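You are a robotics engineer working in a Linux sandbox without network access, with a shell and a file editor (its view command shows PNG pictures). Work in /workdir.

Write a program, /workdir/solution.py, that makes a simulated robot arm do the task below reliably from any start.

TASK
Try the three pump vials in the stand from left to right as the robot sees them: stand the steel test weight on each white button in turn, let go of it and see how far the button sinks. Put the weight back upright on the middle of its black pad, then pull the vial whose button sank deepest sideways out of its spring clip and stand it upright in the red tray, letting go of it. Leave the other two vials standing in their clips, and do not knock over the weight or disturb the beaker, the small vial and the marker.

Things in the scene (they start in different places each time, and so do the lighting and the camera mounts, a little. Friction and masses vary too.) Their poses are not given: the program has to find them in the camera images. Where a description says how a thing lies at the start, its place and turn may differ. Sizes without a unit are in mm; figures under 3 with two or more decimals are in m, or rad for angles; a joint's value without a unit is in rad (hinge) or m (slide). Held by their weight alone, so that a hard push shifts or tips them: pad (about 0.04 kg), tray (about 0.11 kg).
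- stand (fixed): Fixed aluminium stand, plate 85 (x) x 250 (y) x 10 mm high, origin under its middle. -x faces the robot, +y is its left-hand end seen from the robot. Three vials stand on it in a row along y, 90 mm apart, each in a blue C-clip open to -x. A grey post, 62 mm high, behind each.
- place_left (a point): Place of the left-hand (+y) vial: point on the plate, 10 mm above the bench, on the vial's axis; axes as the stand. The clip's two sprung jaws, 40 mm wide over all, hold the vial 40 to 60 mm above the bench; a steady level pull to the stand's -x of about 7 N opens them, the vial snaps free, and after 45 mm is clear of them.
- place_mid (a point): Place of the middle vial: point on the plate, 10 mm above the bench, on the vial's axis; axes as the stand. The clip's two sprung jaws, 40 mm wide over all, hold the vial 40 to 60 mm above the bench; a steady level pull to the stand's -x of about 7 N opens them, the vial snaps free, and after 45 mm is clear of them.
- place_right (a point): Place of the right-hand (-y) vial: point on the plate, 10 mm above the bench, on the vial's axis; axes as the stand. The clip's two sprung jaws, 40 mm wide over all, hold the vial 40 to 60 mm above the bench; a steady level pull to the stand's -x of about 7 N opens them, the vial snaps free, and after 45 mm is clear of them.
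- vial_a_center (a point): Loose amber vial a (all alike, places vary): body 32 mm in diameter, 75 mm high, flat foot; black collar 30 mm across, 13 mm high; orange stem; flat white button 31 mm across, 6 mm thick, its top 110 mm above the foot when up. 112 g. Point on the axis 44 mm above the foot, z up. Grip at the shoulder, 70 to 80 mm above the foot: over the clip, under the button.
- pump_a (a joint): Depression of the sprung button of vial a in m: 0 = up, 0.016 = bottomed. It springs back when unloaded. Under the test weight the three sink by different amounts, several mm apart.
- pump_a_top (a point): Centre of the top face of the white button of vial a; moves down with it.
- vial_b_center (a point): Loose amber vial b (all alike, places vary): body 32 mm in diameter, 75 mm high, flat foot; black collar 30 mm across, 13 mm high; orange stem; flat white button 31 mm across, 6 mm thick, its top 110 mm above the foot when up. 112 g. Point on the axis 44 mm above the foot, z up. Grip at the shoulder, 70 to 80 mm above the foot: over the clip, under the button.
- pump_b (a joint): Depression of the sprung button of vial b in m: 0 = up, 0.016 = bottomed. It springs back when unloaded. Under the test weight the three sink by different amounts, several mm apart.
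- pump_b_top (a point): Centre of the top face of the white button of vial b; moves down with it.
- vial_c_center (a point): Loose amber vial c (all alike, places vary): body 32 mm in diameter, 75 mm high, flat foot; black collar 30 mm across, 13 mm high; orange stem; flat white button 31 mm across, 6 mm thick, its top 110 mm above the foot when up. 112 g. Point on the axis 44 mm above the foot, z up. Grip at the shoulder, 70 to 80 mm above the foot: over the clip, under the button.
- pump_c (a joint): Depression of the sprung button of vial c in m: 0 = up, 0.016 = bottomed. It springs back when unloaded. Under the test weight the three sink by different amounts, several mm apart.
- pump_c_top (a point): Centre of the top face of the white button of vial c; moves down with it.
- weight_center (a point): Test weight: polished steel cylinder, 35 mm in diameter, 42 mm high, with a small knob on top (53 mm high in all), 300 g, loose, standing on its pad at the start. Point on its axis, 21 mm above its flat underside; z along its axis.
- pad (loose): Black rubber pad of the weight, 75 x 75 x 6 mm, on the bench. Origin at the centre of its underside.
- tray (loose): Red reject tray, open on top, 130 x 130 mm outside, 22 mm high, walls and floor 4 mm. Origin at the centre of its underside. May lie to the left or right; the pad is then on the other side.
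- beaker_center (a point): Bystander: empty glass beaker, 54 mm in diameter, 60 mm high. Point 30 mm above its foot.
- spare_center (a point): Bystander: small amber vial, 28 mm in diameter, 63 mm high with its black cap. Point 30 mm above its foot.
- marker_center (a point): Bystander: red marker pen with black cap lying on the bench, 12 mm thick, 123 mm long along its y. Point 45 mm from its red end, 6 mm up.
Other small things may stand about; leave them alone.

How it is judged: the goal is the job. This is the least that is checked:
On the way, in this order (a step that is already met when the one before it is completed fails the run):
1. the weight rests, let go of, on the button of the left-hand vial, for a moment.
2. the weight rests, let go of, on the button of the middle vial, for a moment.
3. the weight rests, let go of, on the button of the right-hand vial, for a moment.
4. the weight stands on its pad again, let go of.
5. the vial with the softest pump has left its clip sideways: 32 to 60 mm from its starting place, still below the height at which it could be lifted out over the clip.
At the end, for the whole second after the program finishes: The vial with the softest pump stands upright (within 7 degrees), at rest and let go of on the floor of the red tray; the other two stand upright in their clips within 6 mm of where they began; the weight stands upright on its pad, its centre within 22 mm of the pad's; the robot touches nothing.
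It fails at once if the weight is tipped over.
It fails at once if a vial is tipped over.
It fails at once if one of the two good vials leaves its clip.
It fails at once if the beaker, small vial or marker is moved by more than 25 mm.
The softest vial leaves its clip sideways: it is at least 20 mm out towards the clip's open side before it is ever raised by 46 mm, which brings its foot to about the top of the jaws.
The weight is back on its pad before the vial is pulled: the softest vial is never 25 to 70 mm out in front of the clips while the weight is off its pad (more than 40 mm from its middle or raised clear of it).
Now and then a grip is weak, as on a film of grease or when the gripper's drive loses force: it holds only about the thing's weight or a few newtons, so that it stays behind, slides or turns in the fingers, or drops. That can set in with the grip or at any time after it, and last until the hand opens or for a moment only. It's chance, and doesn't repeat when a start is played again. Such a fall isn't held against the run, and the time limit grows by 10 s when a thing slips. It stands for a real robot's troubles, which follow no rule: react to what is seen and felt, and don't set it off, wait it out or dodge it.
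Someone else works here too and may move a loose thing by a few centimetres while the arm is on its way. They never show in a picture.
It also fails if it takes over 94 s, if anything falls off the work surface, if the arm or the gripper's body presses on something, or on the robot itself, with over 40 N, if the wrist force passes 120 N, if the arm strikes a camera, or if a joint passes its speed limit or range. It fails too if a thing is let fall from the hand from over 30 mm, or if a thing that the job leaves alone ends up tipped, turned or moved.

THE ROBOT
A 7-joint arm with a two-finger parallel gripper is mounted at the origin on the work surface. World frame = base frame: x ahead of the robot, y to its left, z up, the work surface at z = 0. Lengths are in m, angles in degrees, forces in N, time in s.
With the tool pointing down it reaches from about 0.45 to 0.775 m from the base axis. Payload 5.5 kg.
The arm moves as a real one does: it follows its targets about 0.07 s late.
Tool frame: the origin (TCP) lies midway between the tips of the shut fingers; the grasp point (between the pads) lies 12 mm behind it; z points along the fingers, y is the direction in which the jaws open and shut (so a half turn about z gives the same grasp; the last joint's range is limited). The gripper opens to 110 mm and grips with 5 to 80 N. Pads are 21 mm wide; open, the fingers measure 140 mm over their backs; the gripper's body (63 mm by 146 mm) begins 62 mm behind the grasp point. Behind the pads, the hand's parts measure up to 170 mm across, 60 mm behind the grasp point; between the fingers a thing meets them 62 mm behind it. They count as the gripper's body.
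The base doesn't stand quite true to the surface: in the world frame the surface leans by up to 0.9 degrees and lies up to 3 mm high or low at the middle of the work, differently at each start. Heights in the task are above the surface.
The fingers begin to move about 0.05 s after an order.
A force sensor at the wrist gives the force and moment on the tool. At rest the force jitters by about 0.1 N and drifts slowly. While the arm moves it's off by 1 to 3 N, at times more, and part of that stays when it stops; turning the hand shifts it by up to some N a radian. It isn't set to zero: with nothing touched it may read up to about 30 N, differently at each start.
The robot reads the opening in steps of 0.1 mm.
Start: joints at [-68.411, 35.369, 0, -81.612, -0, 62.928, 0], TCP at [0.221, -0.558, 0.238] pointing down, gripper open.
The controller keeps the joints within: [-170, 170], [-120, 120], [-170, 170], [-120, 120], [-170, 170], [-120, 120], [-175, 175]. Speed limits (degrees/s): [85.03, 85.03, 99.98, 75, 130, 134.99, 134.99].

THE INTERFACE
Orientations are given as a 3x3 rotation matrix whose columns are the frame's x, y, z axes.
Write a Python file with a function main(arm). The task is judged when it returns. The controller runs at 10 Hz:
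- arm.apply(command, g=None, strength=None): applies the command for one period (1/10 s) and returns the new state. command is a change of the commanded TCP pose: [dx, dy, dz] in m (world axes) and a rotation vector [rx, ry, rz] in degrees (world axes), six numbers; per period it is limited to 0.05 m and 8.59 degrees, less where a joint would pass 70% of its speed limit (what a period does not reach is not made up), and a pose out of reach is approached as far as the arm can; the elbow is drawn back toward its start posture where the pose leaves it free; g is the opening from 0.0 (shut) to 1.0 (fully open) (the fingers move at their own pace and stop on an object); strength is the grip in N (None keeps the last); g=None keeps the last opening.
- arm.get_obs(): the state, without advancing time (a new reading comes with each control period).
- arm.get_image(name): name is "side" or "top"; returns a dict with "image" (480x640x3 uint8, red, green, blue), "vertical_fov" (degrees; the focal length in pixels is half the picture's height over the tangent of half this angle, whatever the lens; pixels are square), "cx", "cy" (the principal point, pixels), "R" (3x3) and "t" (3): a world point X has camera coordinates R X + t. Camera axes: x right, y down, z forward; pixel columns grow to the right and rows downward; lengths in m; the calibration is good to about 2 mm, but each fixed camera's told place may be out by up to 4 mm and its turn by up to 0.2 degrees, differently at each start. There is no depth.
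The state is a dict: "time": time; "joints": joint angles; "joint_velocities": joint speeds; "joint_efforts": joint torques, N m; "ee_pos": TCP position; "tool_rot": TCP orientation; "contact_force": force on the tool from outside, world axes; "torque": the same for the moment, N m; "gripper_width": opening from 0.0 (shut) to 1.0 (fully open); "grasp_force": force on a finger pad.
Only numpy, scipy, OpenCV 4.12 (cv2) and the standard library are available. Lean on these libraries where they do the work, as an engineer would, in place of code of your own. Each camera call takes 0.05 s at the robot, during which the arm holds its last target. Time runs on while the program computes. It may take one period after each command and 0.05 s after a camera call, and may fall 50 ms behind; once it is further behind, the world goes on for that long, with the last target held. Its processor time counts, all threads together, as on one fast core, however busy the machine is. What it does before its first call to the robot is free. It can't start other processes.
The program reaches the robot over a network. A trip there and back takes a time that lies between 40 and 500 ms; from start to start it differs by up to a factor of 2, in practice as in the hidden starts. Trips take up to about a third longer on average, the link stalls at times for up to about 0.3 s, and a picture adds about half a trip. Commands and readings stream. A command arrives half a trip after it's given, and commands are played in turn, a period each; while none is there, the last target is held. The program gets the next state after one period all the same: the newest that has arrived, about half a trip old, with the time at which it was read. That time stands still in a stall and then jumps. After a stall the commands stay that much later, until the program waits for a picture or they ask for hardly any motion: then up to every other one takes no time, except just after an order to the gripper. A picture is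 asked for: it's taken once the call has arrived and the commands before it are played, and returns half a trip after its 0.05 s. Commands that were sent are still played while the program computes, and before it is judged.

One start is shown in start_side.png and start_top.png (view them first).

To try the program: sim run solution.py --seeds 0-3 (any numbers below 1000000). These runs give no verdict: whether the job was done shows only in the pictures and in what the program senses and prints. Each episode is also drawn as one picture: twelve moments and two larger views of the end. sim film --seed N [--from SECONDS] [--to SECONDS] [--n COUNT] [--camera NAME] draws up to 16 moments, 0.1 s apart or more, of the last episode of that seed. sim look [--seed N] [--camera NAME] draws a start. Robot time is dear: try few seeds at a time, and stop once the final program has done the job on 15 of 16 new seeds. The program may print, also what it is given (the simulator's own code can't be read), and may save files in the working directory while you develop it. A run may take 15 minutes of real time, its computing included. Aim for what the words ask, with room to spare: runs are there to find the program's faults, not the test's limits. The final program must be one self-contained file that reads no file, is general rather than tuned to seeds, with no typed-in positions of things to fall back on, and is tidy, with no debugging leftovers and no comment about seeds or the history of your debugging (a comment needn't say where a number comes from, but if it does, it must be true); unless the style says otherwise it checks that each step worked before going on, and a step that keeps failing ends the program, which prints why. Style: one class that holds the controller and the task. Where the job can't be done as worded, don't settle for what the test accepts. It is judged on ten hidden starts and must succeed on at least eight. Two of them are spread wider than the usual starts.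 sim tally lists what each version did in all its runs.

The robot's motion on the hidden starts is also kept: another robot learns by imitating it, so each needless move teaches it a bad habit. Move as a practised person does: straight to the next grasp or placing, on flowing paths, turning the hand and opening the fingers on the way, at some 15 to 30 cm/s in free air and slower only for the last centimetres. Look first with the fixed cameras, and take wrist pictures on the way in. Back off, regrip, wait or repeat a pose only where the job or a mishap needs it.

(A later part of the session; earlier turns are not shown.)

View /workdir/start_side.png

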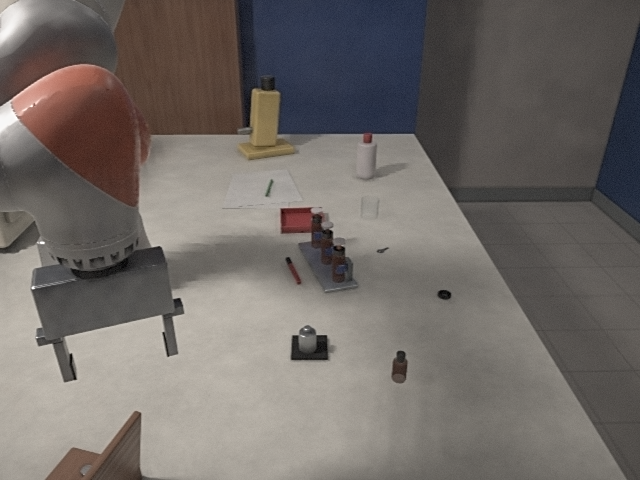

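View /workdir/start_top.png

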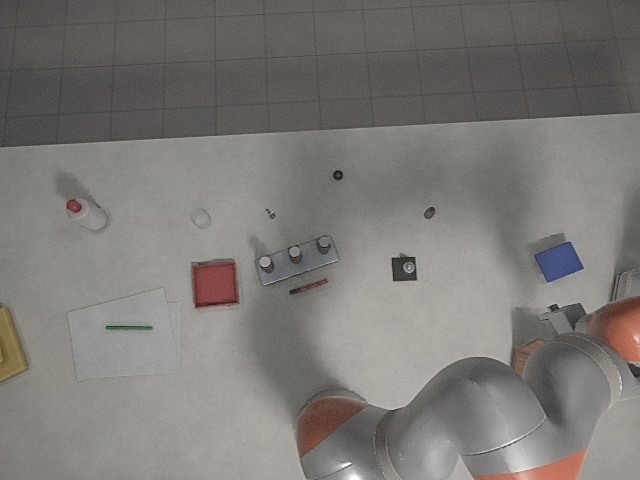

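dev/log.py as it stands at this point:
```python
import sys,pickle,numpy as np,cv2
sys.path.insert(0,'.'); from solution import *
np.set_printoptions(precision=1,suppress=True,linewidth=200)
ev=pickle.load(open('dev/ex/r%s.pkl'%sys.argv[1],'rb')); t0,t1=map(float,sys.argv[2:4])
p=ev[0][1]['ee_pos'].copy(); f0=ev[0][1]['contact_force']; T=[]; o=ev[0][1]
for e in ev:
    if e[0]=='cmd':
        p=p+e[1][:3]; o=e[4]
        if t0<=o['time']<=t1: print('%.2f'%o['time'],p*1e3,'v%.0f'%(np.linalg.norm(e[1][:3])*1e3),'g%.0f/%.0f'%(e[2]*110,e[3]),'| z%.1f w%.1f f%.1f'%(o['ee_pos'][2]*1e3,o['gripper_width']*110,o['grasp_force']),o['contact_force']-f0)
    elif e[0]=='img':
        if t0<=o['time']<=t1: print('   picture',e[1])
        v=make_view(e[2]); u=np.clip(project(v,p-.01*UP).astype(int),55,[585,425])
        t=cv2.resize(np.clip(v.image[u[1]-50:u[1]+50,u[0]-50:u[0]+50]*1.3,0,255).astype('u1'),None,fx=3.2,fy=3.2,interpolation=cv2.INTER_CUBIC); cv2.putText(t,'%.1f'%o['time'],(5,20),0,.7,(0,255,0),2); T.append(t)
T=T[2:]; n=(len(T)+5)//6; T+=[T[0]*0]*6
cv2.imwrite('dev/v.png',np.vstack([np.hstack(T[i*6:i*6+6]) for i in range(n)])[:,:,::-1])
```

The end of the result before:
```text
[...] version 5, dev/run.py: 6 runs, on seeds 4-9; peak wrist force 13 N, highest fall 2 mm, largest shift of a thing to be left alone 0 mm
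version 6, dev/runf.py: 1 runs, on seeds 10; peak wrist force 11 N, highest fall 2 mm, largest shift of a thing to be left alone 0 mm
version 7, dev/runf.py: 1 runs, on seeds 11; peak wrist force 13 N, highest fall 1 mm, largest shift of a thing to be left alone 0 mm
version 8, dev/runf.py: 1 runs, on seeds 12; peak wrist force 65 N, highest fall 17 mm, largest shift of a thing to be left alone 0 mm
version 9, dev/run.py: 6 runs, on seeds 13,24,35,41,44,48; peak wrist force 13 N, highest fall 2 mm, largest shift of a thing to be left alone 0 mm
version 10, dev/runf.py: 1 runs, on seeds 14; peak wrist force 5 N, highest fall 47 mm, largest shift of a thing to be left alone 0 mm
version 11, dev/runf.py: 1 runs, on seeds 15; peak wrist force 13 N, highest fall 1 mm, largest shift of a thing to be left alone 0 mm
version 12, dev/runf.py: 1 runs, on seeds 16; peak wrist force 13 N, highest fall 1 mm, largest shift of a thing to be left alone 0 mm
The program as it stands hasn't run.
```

```bash
cd /workdir; python3 dev/log.py f16 14.6 17.8 | cut -c1-80; cat > dev/scan.py <<'E'
import pickle,glob,numpy as np
for f in sorted(glob.glob('dev/ex/r*.pkl')):
    ev=[e for e in pickle.load(open(f,'rb')) if e[0]=='cmd']; out=[]
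    for i in range(6,len(ev)):
        if all(e[2]==0 for e in ev[i-6:i+1]) and ev[i][4]['grasp_force']<.9*min(e[3] for e in ev[i-6:i+1]): out.append('%.1f:%.0f'%(ev[i][4]['time'],ev[i][4]['grasp_force']))
    print(f[7:-4],*out)
E
python3 dev/scan.py
```

```bash
cd /workdir; sed -n '/^class PumpTest/,$p' solution.py
```

```text
14.63 [ 454.5 -191.7  132.9] v0 g60/25 | z132.9 w59.5 f0.0 [-0.5  0.1  0. ]
14.74 [ 454.5 -191.7  132.9] v0 g60/25 | z132.9 w60.0 f0.0 [-0.4  0.1  0.1]
   picture side
15.06 [ 454.5 -191.7  132.9] v0 g60/25 | z132.9 w60.0 f0.0 [-0.4  0.1  0.1]
   picture side
15.38 [ 454.5 -191.7  131. ] v2 g60/25 | z132.9 w60.0 f0.0 [-0.5  0.1  0.1]
15.47 [ 454.5 -191.7  126.9] v4 g60/25 | z132.3 w60.0 f0.0 [-0.3 -0.6  0.6]
15.57 [ 454.5 -191.7  125.1] v2 g60/25 | z129.8 w60.0 f0.0 [-0.5  0.1  0.7]
15.66 [ 454.5 -191.7  125.1] v0 g0/25 | z126.9 w60.0 f0.0 [-0.4  0.2  0.5]
15.78 [ 454.5 -191.7  125.1] v0 g0/25 | z125.1 w53.2 f0.0 [-0.6  0.1 -0.1]
15.88 [ 454.5 -191.7  125.1] v0 g0/25 | z125.0 w34.4 f25.0 [-0.7  0.2  0.1]
15.97 [ 454.5 -191.7  128.8] v4 g0/25 | z125.1 w34.4 f25.0 [-0.8  0.1  0.2]
16.07 [ 454.5 -191.7  140. ] v11 g0/25 | z126.2 w34.6 f11.6 [ 0.  -0.2 -0.8]
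16.16 [ 454.5 -191.7  140. ] v0 g0/40 | z130.1 w34.6 f9.9 [-0.4  0.8 -2.9]
16.26 [ 454.5 -191.7  140. ] v0 g0/40 | z138.8 w34.3 f40.0 [-0.5 -0.8  0.4]
16.38 [ 454.8 -191.7  137.5] v3 g0/40 | z140.1 w34.3 f40.0 [-0.4  0.2 -3.1]
16.47 [ 454.8 -191.7  132.6] v5 g0/40 | z139.5 w34.3 f40.0 [-0.3  0.4 -2.4]
16.57 [ 454.8 -191.7  127.7] v5 g0/40 | z136.3 w34.3 f40.0 [-0.4 -0.3 -1.5]
16.67 [ 454.8 -191.7  125.1] v3 g0/40 | z132.0 w34.3 f40.0 [-0.7 -0.4 -0.5]
16.77 [ 454.8 -191.7  125.1] v0 g0/40 | z127.3 w34.3 f40.0 [ 0.2 -0.6 -0.1]
16.87 [ 454.8 -191.7  125.1] v0 g0/40 | z125.2 w34.3 f40.0 [-0.3 -0.7  0.2]
16.96 [ 454.8 -191.7  125.1] v0 g60/40 | z125.0 w34.3 f40.0 [-0.8 -0.5  0.9]
17.07 [ 454.8 -191.7  125.1] v0 g60/40 | z125.1 w37.3 f0.0 [-0.4 -0.1  0.3]
17.18 [ 454.8 -191.7  125.1] v0 g60/40 | z125.1 w57.1 f0.0 [-0.4 -0.1  0.3]
17.26 [ 454.8 -191.7  125.1] v0 g60/40 | z125.1 w59.5 f0.0 [-0.5 -0.2  0.3]
17.37 [ 454.8 -191.7  125.1] v0 g60/40 | z125.1 w60.0 f0.0 [-0.4 -0.1  0.3]
   picture side
17.70 [ 455.  -191.7  125.1] v0 g60/40 | z125.1 w60.0 f0.0 [-0.3 -0.1  0.1]
r0 24.7:34 24.8:10
r1
r13
r2
r24
r3
r35
r4
r41
r44
r48
r5
r6
r7
r8
r9
rf10 8.2:0 18.4:11 27.0:0 27.1:0
rf11
rf12 5.9:0
rf14 8.1:0
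rf15
rf16
```

```text
class PumpTest:
    """The arm's controller and the task."""

    def __init__(self, arm):
        self.arm = arm
        self.state = arm.get_obs()
        self.tip = np.array(self.state["ee_pos"])       # commanded pose
        self.rotation = np.array(self.state["tool_rot"])
        self.yaw = np.arctan2(self.rotation[1, 1], self.rotation[0, 1])
        self.opening, self.strength = STROKE, WEIGHT_GRIP
        self.empty_force = self.force()
        self.slipping = False                           # the present grip has been felt to give
        self.home = self.tip, self.yaw                  # where the arm hides nothing from the cameras

        self.first = {}                                 # each camera's picture of the start
        self.sightings = []                             # (camera, thing, height, pixel, accuracy)
        self.camera_error = {"top": np.zeros(6), "side": np.zeros(6)}
        self.bench = np.zeros(3)                        # height at the middle of the work, slopes
        self.guess = np.zeros(24)
        self.vials = self.stand_middle = self.stand_yaw = None
        self.weight = self.pad = self.pad_yaw = self.tray = None
        self.clutter = self.hand_seen_at = None

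    # ------------------------------------------------------------ controller

    def step(self, pose=None):
        """Command (x, y, z, yaw), or the present pose again, for one period."""
        tip, self.yaw = (self.tip, self.yaw) if pose is None else (pose[:3], pose[3])
        jaw = heading(self.yaw)
        rotation = np.column_stack([np.cross(UP, jaw), jaw, -UP])
        turn = Rotation.from_matrix(rotation @ self.rotation.T).as_rotvec(degrees=True)
        self.state = self.arm.apply(np.append(tip - self.tip, turn), self.opening / STROKE, self.strength)
        self.tip, self.rotation = tip, rotation

    def force(self):
        return np.array(self.state["contact_force"])

    def width(self):
        return self.state["gripper_width"] * STROKE

    def wait_for(self, done, periods):
        for _ in range(periods):
            self.step()
            if done():
                return True
        return False

    def follow(self, path, yaw=None, limits=CRUISE, stop=lambda: False):
        """Run along a path, turning on its level stretch; False if `stop` broke it off."""
        across = np.append(0, np.cumsum(np.linalg.norm(np.diff(path[:, :2], axis=0), axis=1)
                                        + 0.02 * np.abs(np.diff(path[:, 2]))))
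        share = across / max(across[-1], 1e-9)
        yaws = self.yaw + (0 if yaw is None else yaw - self.yaw) * share ** 2 * (3 - 2 * share)
        arriving = np.linalg.norm(path - path[-1], axis=1) < 0.012
        for pose in schedule(path, yaws, np.minimum(limits, np.where(arriving, GENTLE, CRUISE))):
            stride = (pose[:3] - self.tip) * [1, 1, 0]
            self.step(pose)
            if stop():
                if np.linalg.norm(stride) > GENTLE * PERIOD:
                    self.step(np.append(self.tip + stride / 2, self.yaw))
                return False
        return True

    def reach(self, path, yaw=None):
        """Run the open hand along a path; back off and return False if it meets something."""
        self.opening = OPENING
        free = self.force()
        if self.follow(path, yaw, stop=lambda: np.linalg.norm(self.force() - free) > BLOCKED):
            return True
        print("The hand met something on its way; backing off.")
        self.follow(curve(self.tip, self.tip + 0.05 * UP))
        return False

    def settle(self):
        """Wait until the arm reports that it has arrived; make up any motion it fell short of."""
        goal = self.tip
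        if not self.wait_for(lambda: np.linalg.norm(self.state["ee_pos"] - goal) < 0.0015, 12):
            self.tip = np.array(self.state["ee_pos"])
            self.follow(curve(self.tip, goal))

    def route(self, goal, leave, enter, hang=0.0, lead=None, also=()):
        """Straight up to height `leave`, over the vials in an arc, and down from height `enter`."""
        if lead is None:
            lead = curve(self.tip, at_height(self.tip, max(leave, self.tip[2])))
        start, end = lead[-1], at_height(goal, enter)
        least = 0.02 + 0.08 * np.linalg.norm((end - start)[:2])
        extra = np.arange(0, 0.25, 0.02)
        rises = least + extra if start[2] > self.tip[2] + 0.005 else np.append(0, least + extra)
        # (radius, height of the underside above the fingertips) of the load, fingers and body
        outline = [(0.020, -hang - (0.02 if hang else 0)), (0.046, 0.0), (0.080, 0.070)]
        for rise, fall in sorted(itertools.product(rises, least + extra), key=lambda h: np.hypot(*h)):
            arc = swing(start, end, rise, fall)
            if all(np.all((np.linalg.norm((arc - foot)[:, :2], axis=1) > radius + 0.028)
                          | (arc[:, 2] + under > foot[2] + VIAL_TOP + 0.008)
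                          | (np.linalg.norm(arc - start, axis=1) < 0.03) & (arc[:, 2] >= start[2])
                          | (np.linalg.norm((arc - end)[:, :2], axis=1) < 0.004))
                   for foot in [*self.vials, *also] for radius, under in outline):
                return np.vstack([lead, arc, curve(end, goal)])
        raise RuntimeError("there is no clear path past the vials")

    def descent(self, goal, centred_by):
        """Down to the goal, being right above it by the given height."""
        above = at_height(goal, min(centred_by, self.tip[2] - 0.002))
        return np.vstack([curve(self.tip, at_height(goal, self.tip[2]), above), curve(above, goal)])

    def grip(self, width, strength):
        """Shut the fingers; True once they press on something of the expected width."""
        self.empty_force = self.force()
        self.opening, self.strength, self.slipping = 0.0, strength, False
        self.wait_for(lambda: self.width() < width + 0.002, 15)
        firm = (self.state["grasp_force"] > 0.8 * strength
                or self.wait_for(lambda: self.state["grasp_force"] > 0.8 * strength, 3))
        return firm and abs(self.width() - width) < 0.003

    def mind_grip(self, strength, width):
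        """Note a grip that gives, and grip harder if its force is failing."""
        weak = self.state["grasp_force"] < 0.6 * strength
        if weak:
            self.strength = TIGHT_GRIP
        self.slipping |= weak or self.width() < width - 0.0006

    def release(self):
        self.opening = OPENING
        if not self.wait_for(lambda: self.width() > OPENING - 0.012, 20):
            raise RuntimeError("the fingers do not open")

    def pressing(self):
        return self.force()[2] - self.empty_force[2] > 3.0

    def let_go_gently(self):
        """Open the fingers, first easing off if the held thing is pressed down."""
        self.settle()
        if self.pressing():
            self.follow(curve(self.tip, self.tip + 0.03 * UP), limits=CREEP, stop=lambda: not self.pressing())
        self.release()

    def stand_on(self, foot, hang):
        """Lower the held thing onto something hard and let go; True if the wrist felt it land.

        The last stretch is slow and the grip soft, so that the thing gives in the fingers.
        """
        landing, hanging = foot[2] + hang, self.force()[2]
        path = self.descent(foot + (hang - 0.007) * UP, landing + 0.03)
        limits = np.where(path[:, 2] < landing + 0.003, CREEP, 2 * CREEP if self.slipping else 2 * GENTLE)

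        def landed():
            if self.tip[2] < landing + 0.005:
                self.strength = SOFT_GRIP
            return self.force()[2] - hanging > TOUCH

        felt = not self.follow(path, limits=limits, stop=landed) or self.wait_for(landed, 3)
        self.release()
        return felt

    # ------------------------------------------------------------ perception

    def look(self, camera):
        view = make_view(self.arm.get_image(camera))
        self.state = self.arm.get_obs()
        self.first.setdefault(camera, view)
        return corrected(view, self.camera_error[camera])

    def on_bench(self, place, height=0.0):
        return at_height(place, self.bench @ [1, place[0] - 0.6, place[1]] + height)

    def adopt(self, guess):
        """Take over camera errors, bench plane and places; return the feet of things by name."""
        top, side, self.bench, stand, weight, pad, tray = np.split(guess, [6, 12, 15, 18, 20, 22])
        self.camera_error = {"top": top, "side": side}
        self.stand_middle, self.stand_yaw = self.on_bench(stand), stand[2]
        self.vials = [self.on_bench(foot, PLATE_TOP) for foot in row_feet(*stand)]
        self.weight, self.pad, self.tray = self.on_bench(weight, PAD_TOP), self.on_bench(pad), self.on_bench(tray)
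        return dict(zip(PLACES, self.vials), weight=self.weight, pad=self.pad, tray=self.tray,
                    hand=self.hand_seen_at)

    def adjust(self):
        """Fit camera errors, bench plane and places to all sightings; return the first side view."""
        camera_spread = [np.radians(0.11)] * 3 + [0.0025] * 3
        spread = np.array(2 * camera_spread + [0.0018, 0.007, 0.007] + 9 * [10.0])

        def views():
            return {name: corrected(view, self.camera_error[name]) for name, view in self.first.items()}

        def misfit(guess):
            feet, cameras = self.adopt(guess), views()
            return np.concatenate([(project(cameras[camera], feet[thing] + height * UP) - pixel) / accuracy
                                   for camera, thing, height, pixel, accuracy in self.sightings]
                                  + [guess / spread])

        self.guess = least_squares(misfit, self.guess, x_scale="jac", ftol=1e-3).x
        self.adopt(self.guess)
        return views()["side"]

    def note(self, camera, view, thing, foot, height, shift=0.0, accuracy=0.25):
        self.sightings.append((camera, thing, height, project(view, foot + height * UP) + shift, accuracy))

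    def vials_before(self, view, place):
        """The vials that may hide something at this place from the camera."""
        return [cylinder(foot, 0.040, 0, VIAL_TOP) for foot in self.vials
                if np.linalg.norm((foot - eye(view))[:2]) < np.linalg.norm((place - eye(view))[:2]) - 0.02]

    def hand_parts(self):
        return hand_model(self.tip, self.yaw, self.width())

    def survey(self):
        """Find everything in one picture from each camera."""
        top, side = self.look("top"), self.look("side")
        (self.pad, self.pad_yaw, pad_fit), (tray, _, tray_fit) = (find_square(top, kind, 0.0) for kind in SQUARES)
        if min(pad_fit, tray_fit) < 0.35:
            raise RuntimeError("the pad or the tray is not to be seen")
        weight, _ = self.weight_on_pad(top, self.pad, (8, 8))
        self.refine_pad(top, [weight_hull(weight)])
        weight, fit = self.weight_on_pad(top, weight, (1, 1))
        if fit < 0.4:
            raise RuntimeError("the weight is not on its pad")
        self.clutter = clutter_map(top, self.pad, self.pad_yaw)
        self.guess[15:] = np.concatenate([find_stand(top, side), weight[:2], self.pad[:2], tray[:2]])
        self.adopt(self.guess)
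        self.note("top", top, "weight", self.weight, WEIGHT_BODY)
        self.note("top", top, "pad", self.pad, PAD_TOP / 2)
        self.note("top", top, "tray", self.tray, SQUARES["tray"][1] / 2)
        stand = stand_model(self.vials, self.stand_yaw)
        for place, foot in zip(PLACES, self.vials):
            self.note("top", top, place, foot, VIAL_TOP, match(top, stand, vial_hull(foot), (4, 4))[0], 0.35)

        side = self.adjust()
        stand = stand_model(self.vials, self.stand_yaw)
        heads = [cylinder(foot, VIAL_WIDTH, 0.06, VIAL_TOP) for foot in self.vials]
        shift, fit = max((match(side, stand, head, (8, 6)) for head in heads), key=lambda found: found[1])
        if fit < 0.5:
            raise RuntimeError("the side camera does not show the vials")
        side.K = side.K + np.outer([*shift, 0], UP)
        for place, foot, head in zip(PLACES, self.vials, heads):
            self.note("side", side, place, foot, 0.095, match(side, stand, head, (2, 1))[0], 0.15)
        hidden = self.vials_before(side, self.pad)
        shift, _, fit = match_pad(side, self.pad, self.pad_yaw, (3, 4), hidden + [weight_hull(self.weight)])
        reach = (2, 2)
        if fit > 0.7:
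            side.K, reach = side.K + np.outer([*shift, 0], UP), (0, 0)
            self.note("side", side, "pad", self.pad, PAD_TOP / 2, accuracy=0.5)
        shift, fit = match(side, weight_model(self.weight), weight_hull(self.weight), reach, hidden,
                           pad_backdrop(side, self.pad, self.pad_yaw))
        if fit > 0.5:
            self.note("side", side, "weight", self.weight, WEIGHT_BODY / 2, shift, 0.4)
        self.adjust()

    def refine_pad(self, view, hidden):
        shift, yaw, fit = match_pad(view, self.pad, self.pad_yaw, (2, 2), hidden, (-5, -2.5, 0, 2.5, 5))
        if fit > 0.7:
            self.pad, self.pad_yaw = shifted(view, self.pad, shift), yaw

    def weight_on_pad(self, view, near, reach, hidden=()):
        """Foot of the weight on the pad, and how well it fits there."""
        foot, backdrop = self.on_bench(near, PAD_TOP), pad_backdrop(view, self.pad, self.pad_yaw)
        for span, covered in ((reach, ()), ((1, 1), hidden)):
            shift, fit = match(view, weight_model(foot), weight_hull(foot), span, covered, backdrop)
            foot = shifted(view, foot + WEIGHT_BODY * UP, shift) - WEIGHT_BODY * UP
        return foot, fit

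    def calibrate(self, side):
        """Tie the estimates to the robot by where the side camera sees the open hand."""
        hull = np.vstack([block(self.tip, self.yaw, 0.146, 0.063, 0.07, 0.095),
                          block(self.tip, self.yaw, 0.100, 0.020, 0, 0.010)])
        shift, fit = match(side, self.hand_parts(), hull, (5, 4), self.vials_before(side, self.tip),
                           self.first["side"].image)
        if fit > 0.3:
            self.hand_seen_at = self.tip
            self.note("side", side, "hand", self.tip, 0.04, shift)
            placed = self.adjust()
            side.R, side.t = placed.R, placed.t

    def check_pad(self, side, weight):
        """Follow the pad if it has been moved."""
        hidden = [weight_hull(weight), *self.vials_before(side, self.pad), *self.hand_parts()]
        was = self.pad
        now, yaw, _ = find_square(side, "pad", was[2], was, hidden)
        if now is not was:
            self.pad, self.pad_yaw = self.on_bench(now), yaw
            self.refine_pad(side, hidden + [weight_hull(weight + self.pad - was)])
            print(f"The pad has been moved by {1000 * np.linalg.norm(self.pad - was):.0f} mm.")

    def check_tray(self, side, vial):
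        """Follow the tray if it has been moved."""
        hidden = [vial_hull(vial), *self.vials_before(side, self.tray), *self.hand_parts()]
        now = find_square(side, "tray", self.tray[2], self.tray, hidden)[0]
        if now is not self.tray:
            print(f"The tray has been moved by {1000 * np.linalg.norm(now - self.tray):.0f} mm.")
            self.tray = self.on_bench(now)

    def weight_on_button(self, side, foot):
        """Foot of the weight if it is seen on a button near the given place."""
        for reach in ((4, 6), (1, 1)):
            shift, fit = match(side, [cylinder(foot, 0.031, -0.005, 0)] + weight_model(foot),
                               cylinder(foot, WEIGHT_WIDTH, -0.005, WEIGHT_TOP), reach,
                               self.hand_parts(), self.first["side"].image)
            foot = shifted(side, foot + 0.025 * UP, shift, axis=1) - 0.025 * UP
        return foot if fit > 0.4 else None

    def support(self, place):
        """The point below this place on which a thing would stand."""
        for foot, yaw, size, height in ((self.pad, self.pad_yaw, (0.075, 0.075), PAD_TOP),
                                        (self.stand_middle, self.stand_yaw, (0.085, 0.250), PLATE_TOP),
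                                        (self.tray, 0.0, (0.120, 0.120), TRAY_FLOOR)):
            axes = np.array([heading(yaw), heading(yaw + np.pi / 2)])[:, :2]
            if np.all(2 * np.abs(axes @ (place[:2] - foot[:2])) < size):
                return self.on_bench(place, height)
        return self.on_bench(place)

    def stand_back(self):
        """Move the open hand out of the way and return both cameras' views."""
        tip, yaw = self.home
        self.reach(self.route(tip, self.tip[2] + 0.05, tip[2]), yaw)
        top, side = self.look("top"), self.look("side")
        pad, self.pad_yaw, _ = find_square(top, "pad", self.pad[2], self.pad)
        self.pad = self.on_bench(pad)
        self.tray = self.on_bench(find_square(top, "tray", self.tray[2], self.tray)[0])
        return top, side

    def search(self, top, side, model, hull, likely):
        """Foot of a thing that stands upright at one of the likely places or any changed one."""
        found = []
        for place in likely + changed_spots(top, self.first["top"]):
            foot = self.support(place)
            shift, above = match(top, model(foot), hull(foot), (7, 7))
            foot = self.support(shifted(top, hull(foot).mean(0), shift))
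            beside = match(side, model(foot), hull(foot), (1, 1), self.vials_before(side, foot))[1]
            if above > 0.6 and not 0 < beside < 0.55 and min(self.distances_to_vials(foot)) > 0.025:
                found.append((above + (beside or 0.55), *foot))
        return np.array(max(found)[1:]) if found else None

    def distances_to_vials(self, place):
        return np.linalg.norm((self.vials - place)[:, :2], axis=1)

    def free_yaw(self, foot):
        """The yaw for a low grasp: clear of other things, and open to the side camera."""
        fingers = np.array([[s * a, b] for s in (-1, 1) for a in np.arange(0.030, 0.056, 0.004)
                            for b in np.arange(-0.016, 0.017, 0.004)])

        def cost(yaw):
            axes = np.array([heading(yaw), heading(yaw + np.pi / 2)])
            u, v = plan_cell(foot + fingers @ axes).T
            beyond_body = np.maximum(np.abs((self.vials - foot) @ axes.T) - [0.073, 0.032], 0)
            gap = np.linalg.norm(beyond_body, axis=1).min() - VIAL_WIDTH / 2
            return 8 * self.clutter[v, u].mean() + 300 * max(0.018 - gap, 0) + abs(yaw)

        return min((wrist_allows(yaw, foot) for yaw in np.radians(np.arange(-90, 91, 5))), key=cost)

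    # ------------------------------------------------------------ task

    def approach_weight(self):
        """Go over the weight on its pad, look again, and come down around it."""
        over = self.weight + (WEIGHT_TOP + 0.025) * UP
        if not self.reach(self.route(over, self.tip[2], over[2] + 0.001), self.free_yaw(over)):
            raise RuntimeError("the way to the weight is blocked")
        self.step()
        side = self.look("side")
        self.calibrate(side)
        was = self.pad
        self.check_pad(side, self.weight)
        hidden = self.vials_before(side, self.pad)
        self.weight = self.on_bench(self.weight + self.pad - was, PAD_TOP)
        expected_fit = self.weight_on_pad(side, self.weight, (0, 0), hidden)[1]
        seen, fit = self.weight_on_pad(side, self.pad, (16, 8), hidden)
        if fit > max(expected_fit + 0.08, 0.25):
            print(f"The weight is {1000 * np.linalg.norm(seen - self.weight):.0f} mm from where it was expected.")
            self.weight = self.on_bench(seen, PAD_TOP)
        path = self.descent(self.weight + WEIGHT_HANG * UP, self.weight[2] + WEIGHT_TOP + 0.005)
        if not self.reach(path, self.free_yaw(self.weight)):
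            self.regain_weight()

    def carry_weight(self, goal, enter, yaw):
        """Grip the weight and take it to the goal; False if the grip fails."""
        if not self.grip(WEIGHT_WIDTH, WEIGHT_GRIP):
            return False
        leave = max(self.tip[2] + 0.034, self.on_bench(self.tip, LOW_THINGS)[2])
        gripped = self.width()

        def failing():
            self.mind_grip(WEIGHT_GRIP, gripped)
            over_its_place = np.linalg.norm((self.tip - self.weight)[:2]) < 0.01
            return self.slipping and over_its_place or self.width() < WEIGHT_WIDTH - 0.004

        return self.follow(self.route(goal, leave, enter, WEIGHT_HANG), yaw, stop=failing)

    def regain_weight(self):
        """After a mishap: put the weight back if it is held, find it, and go around it again."""
        print("The weight is not held as it should be; taking hold again.")
        self.settle()
        if self.opening == 0 and self.width() > 0.008:
            hang = WEIGHT_HANG if self.width() > WEIGHT_WIDTH - 0.004 else WEIGHT_BODY + 0.002
            back = self.weight + hang * UP
            if np.linalg.norm((self.tip - back)[:2]) < 0.02:
                path = self.descent(back, back[2] + 0.025)
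            else:
                path = self.route(back, self.tip[2] + hang, back[2] + 0.05, hang)
            self.follow(path, limits=np.where(path[:, 2] < back[2] + 0.04, GENTLE, CRUISE), stop=self.pressing)
            self.let_go_gently()
        self.release()
        self.step()
        foot = self.weight_near(self.look("side"), self.weight)
        if foot is None:
            top, side = self.stand_back()
            on_buttons = (self.weight_near(side, vial + (VIAL_TOP - 0.008) * UP) for vial in self.vials)
            foot = next((foot for foot in on_buttons if foot is not None), None)
            if foot is None:
                foot = self.search(top, side, weight_model, weight_hull, [self.pad])
            if foot is None:
                raise RuntimeError("the weight has fallen and is not to be seen standing anywhere")
        self.weight = foot
        self.go_around(foot, WEIGHT_HANG, WEIGHT_TOP, self.free_yaw(foot) if foot[2] < LOW_THINGS else None)

    def weight_near(self, side, foot):
        """Foot of the weight if it still stands about there, on a button or on the pad."""
        if foot[2] > LOW_THINGS:
            return self.weight_on_button(side, foot)
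        seen, fit = self.weight_on_pad(side, foot, (3, 2), self.vials_before(side, foot) + self.hand_parts())
        if fit < 0.3:
            return None
        return foot if np.linalg.norm(seen - foot) < 0.006 else seen

    def go_around(self, foot, hang, height, yaw):
        """Bring the open fingers to the grasp on a standing thing."""
        grasp = foot + hang * UP
        if np.linalg.norm((self.tip - grasp)[:2]) < 0.008:
            return self.reach(curve(self.tip, grasp))
        leave = self.on_bench(self.tip, LOW_THINGS)[2]
        enter = max(foot[2] + height + 0.012, leave)
        return self.reach(self.route(grasp, leave, enter, also=[foot + (height - VIAL_TOP) * UP]), yaw)

    def test(self, index):
        """Stand the weight on a button, let go, and return how far the button sinks."""
        button = self.vials[index] + VIAL_TOP * UP
        goal = button + (WEIGHT_HANG - 0.002) * UP
        for _ in range(TRIES):
            if self.carry_weight(goal, goal[2] + 0.032, np.clip(self.yaw, *np.radians([-30, 20]))):
                self.let_go_gently()
                self.weight = button - 0.008 * UP
                foot = self.watch_sinking()
                if foot is not None:
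                    self.weight = foot
                    self.go_around(foot if abs(foot[0] - button[0]) > 0.003 else at_height(button, foot[2]),
                                   WEIGHT_HANG, WEIGHT_TOP, None)
                    return button[2] - foot[2]
            self.regain_weight()
        raise RuntimeError(f"the weight cannot be stood on the {PLACES[index]} button")

    def watch_sinking(self):
        """Foot of the weight once two pictures show it at rest on its button, else None."""
        self.step()
        last = None
        for _ in range(TRIES + 1):
            self.step()
            foot = self.weight_on_button(self.look("side"), self.weight)
            if foot is not None and last is not None and abs(foot[2] - last[2]) < 0.0007:
                return (foot + last) / 2
            last = foot
        return None

    def return_weight(self):
        for _ in range(TRIES):
            over = self.pad + (LOW_THINGS + 0.005) * UP
            if self.carry_weight(over, over[2] + 0.001, self.free_yaw(over)):
                self.check_pad(self.look("side"), self.tip - WEIGHT_HANG * UP)
                self.weight = self.pad + PAD_TOP * UP
                if self.width() > WEIGHT_WIDTH - 0.004:
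                    felt = self.stand_on(self.weight, WEIGHT_HANG)
                    if felt or self.weight_near(self.look("side"), self.weight) is not None:
                        return
            self.regain_weight()
        raise RuntimeError("the weight cannot be put back on its pad")

    def carry_vial(self, clip, over):
        """Grip the vial, draw it level out of its clip and take it over the tray; False if the grip fails."""
        if not self.grip(VIAL_WIDTH, VIAL_GRIP):
            return False
        out, start, gripped = -heading(self.stand_yaw), self.tip, self.width()
        if np.linalg.norm((start - clip)[:2]) < 0.045:
            clear = start + (0.048 - (start - clip) @ out) * out + 0.002 * UP
            beyond = clear + 0.017 * out
            lead = np.vstack([curve(start, clear), curve(clear, beyond, beyond + 0.05 * UP)])
        else:
            lead = curve(start, at_height(start, over[2]))
        path = self.route(over, None, over[2] + 0.001, VIAL_HANG, lead)
        limits = np.where(np.linalg.norm(path - start, axis=1) < 0.025, GENTLE, CRUISE)

        def failing():
            self.mind_grip(VIAL_GRIP, gripped)
            pried_open = self.width() > VIAL_WIDTH + 0.003 and self.tip[2] < start[2] + 0.005
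            return pried_open or self.width() < 0.006

        return self.follow(path, wrist_allows(self.yaw, over), limits, stop=failing)

    def regain_vial(self, foot):
        """After a mishap: let go of the vial where it stood, and find it again."""
        print("The vial is not held as it should be; taking hold again.")
        grasp = foot + VIAL_HANG * UP
        unmoved = np.linalg.norm(self.tip - grasp) < 0.002 and abs(self.width() - VIAL_WIDTH) < 0.003
        if self.width() > VIAL_WIDTH + 0.003 and np.linalg.norm(self.tip - grasp) < 0.05:
            self.follow(curve(self.tip, grasp), limits=GENTLE)
        self.release()
        if not unmoved:
            foot = self.search(*self.stand_back(), vial_model, vial_hull, [foot])
            if foot is None:
                raise RuntimeError("the vial has fallen and is not to be seen standing anywhere")
        return foot

    def vial_in_tray(self, foot):
        """Whether the side camera shows the vial standing there, as far as it can tell."""
        side = self.look("side")
        fit = match(side, vial_model(foot), cylinder(foot, VIAL_WIDTH, 0.035, VIAL_TOP), (4, 3),
                    self.vials_before(side, foot), self.first["side"].image)[1]
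        return fit == 0 or fit > 0.4

    def reject(self, index):
        """Pull a vial out of its clip and stand it in the tray."""
        clip = foot = self.vials.pop(index)
        for _ in range(TRIES):
            over = self.tray + (VIAL_HANG + 0.07) * UP
            if (self.go_around(foot, VIAL_HANG, VIAL_TOP, wrist_allows(self.stand_yaw, foot))
                    and self.carry_vial(clip, over)):
                self.check_tray(self.look("side"), self.tip - VIAL_HANG * UP)
                foot = self.tray + TRAY_FLOOR * UP
                self.stand_on(foot, VIAL_HANG)
                self.reach(curve(self.tip, foot + (VIAL_TOP + 0.025) * UP))
                if self.vial_in_tray(foot):
                    return
            foot = self.regain_vial(foot)
            if np.linalg.norm((foot - self.tray)[:2]) < 0.04:
                return
        raise RuntimeError("the vial cannot be put in the tray")

    def run(self):
        self.survey()
        self.approach_weight()
        sinks = [self.test(index) for index in range(3)]
        softest = int(np.argmax(sinks))
        print("The buttons sank " + ", ".join(f"{1000 * s:.1f}" for s in sinks)
              + f" mm from left to right: the {PLACES[softest]} pump is the softest.")
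        self.return_weight()
        self.reject(softest)
        print("Done: the weight is on its pad and the softest vial stands in the tray.")


def main(arm):
    cv2.setNumThreads(1)
    try:
        PumpTest(arm).run()
    except RuntimeError as reason:
        print(f"Stopped: {reason}.")
```

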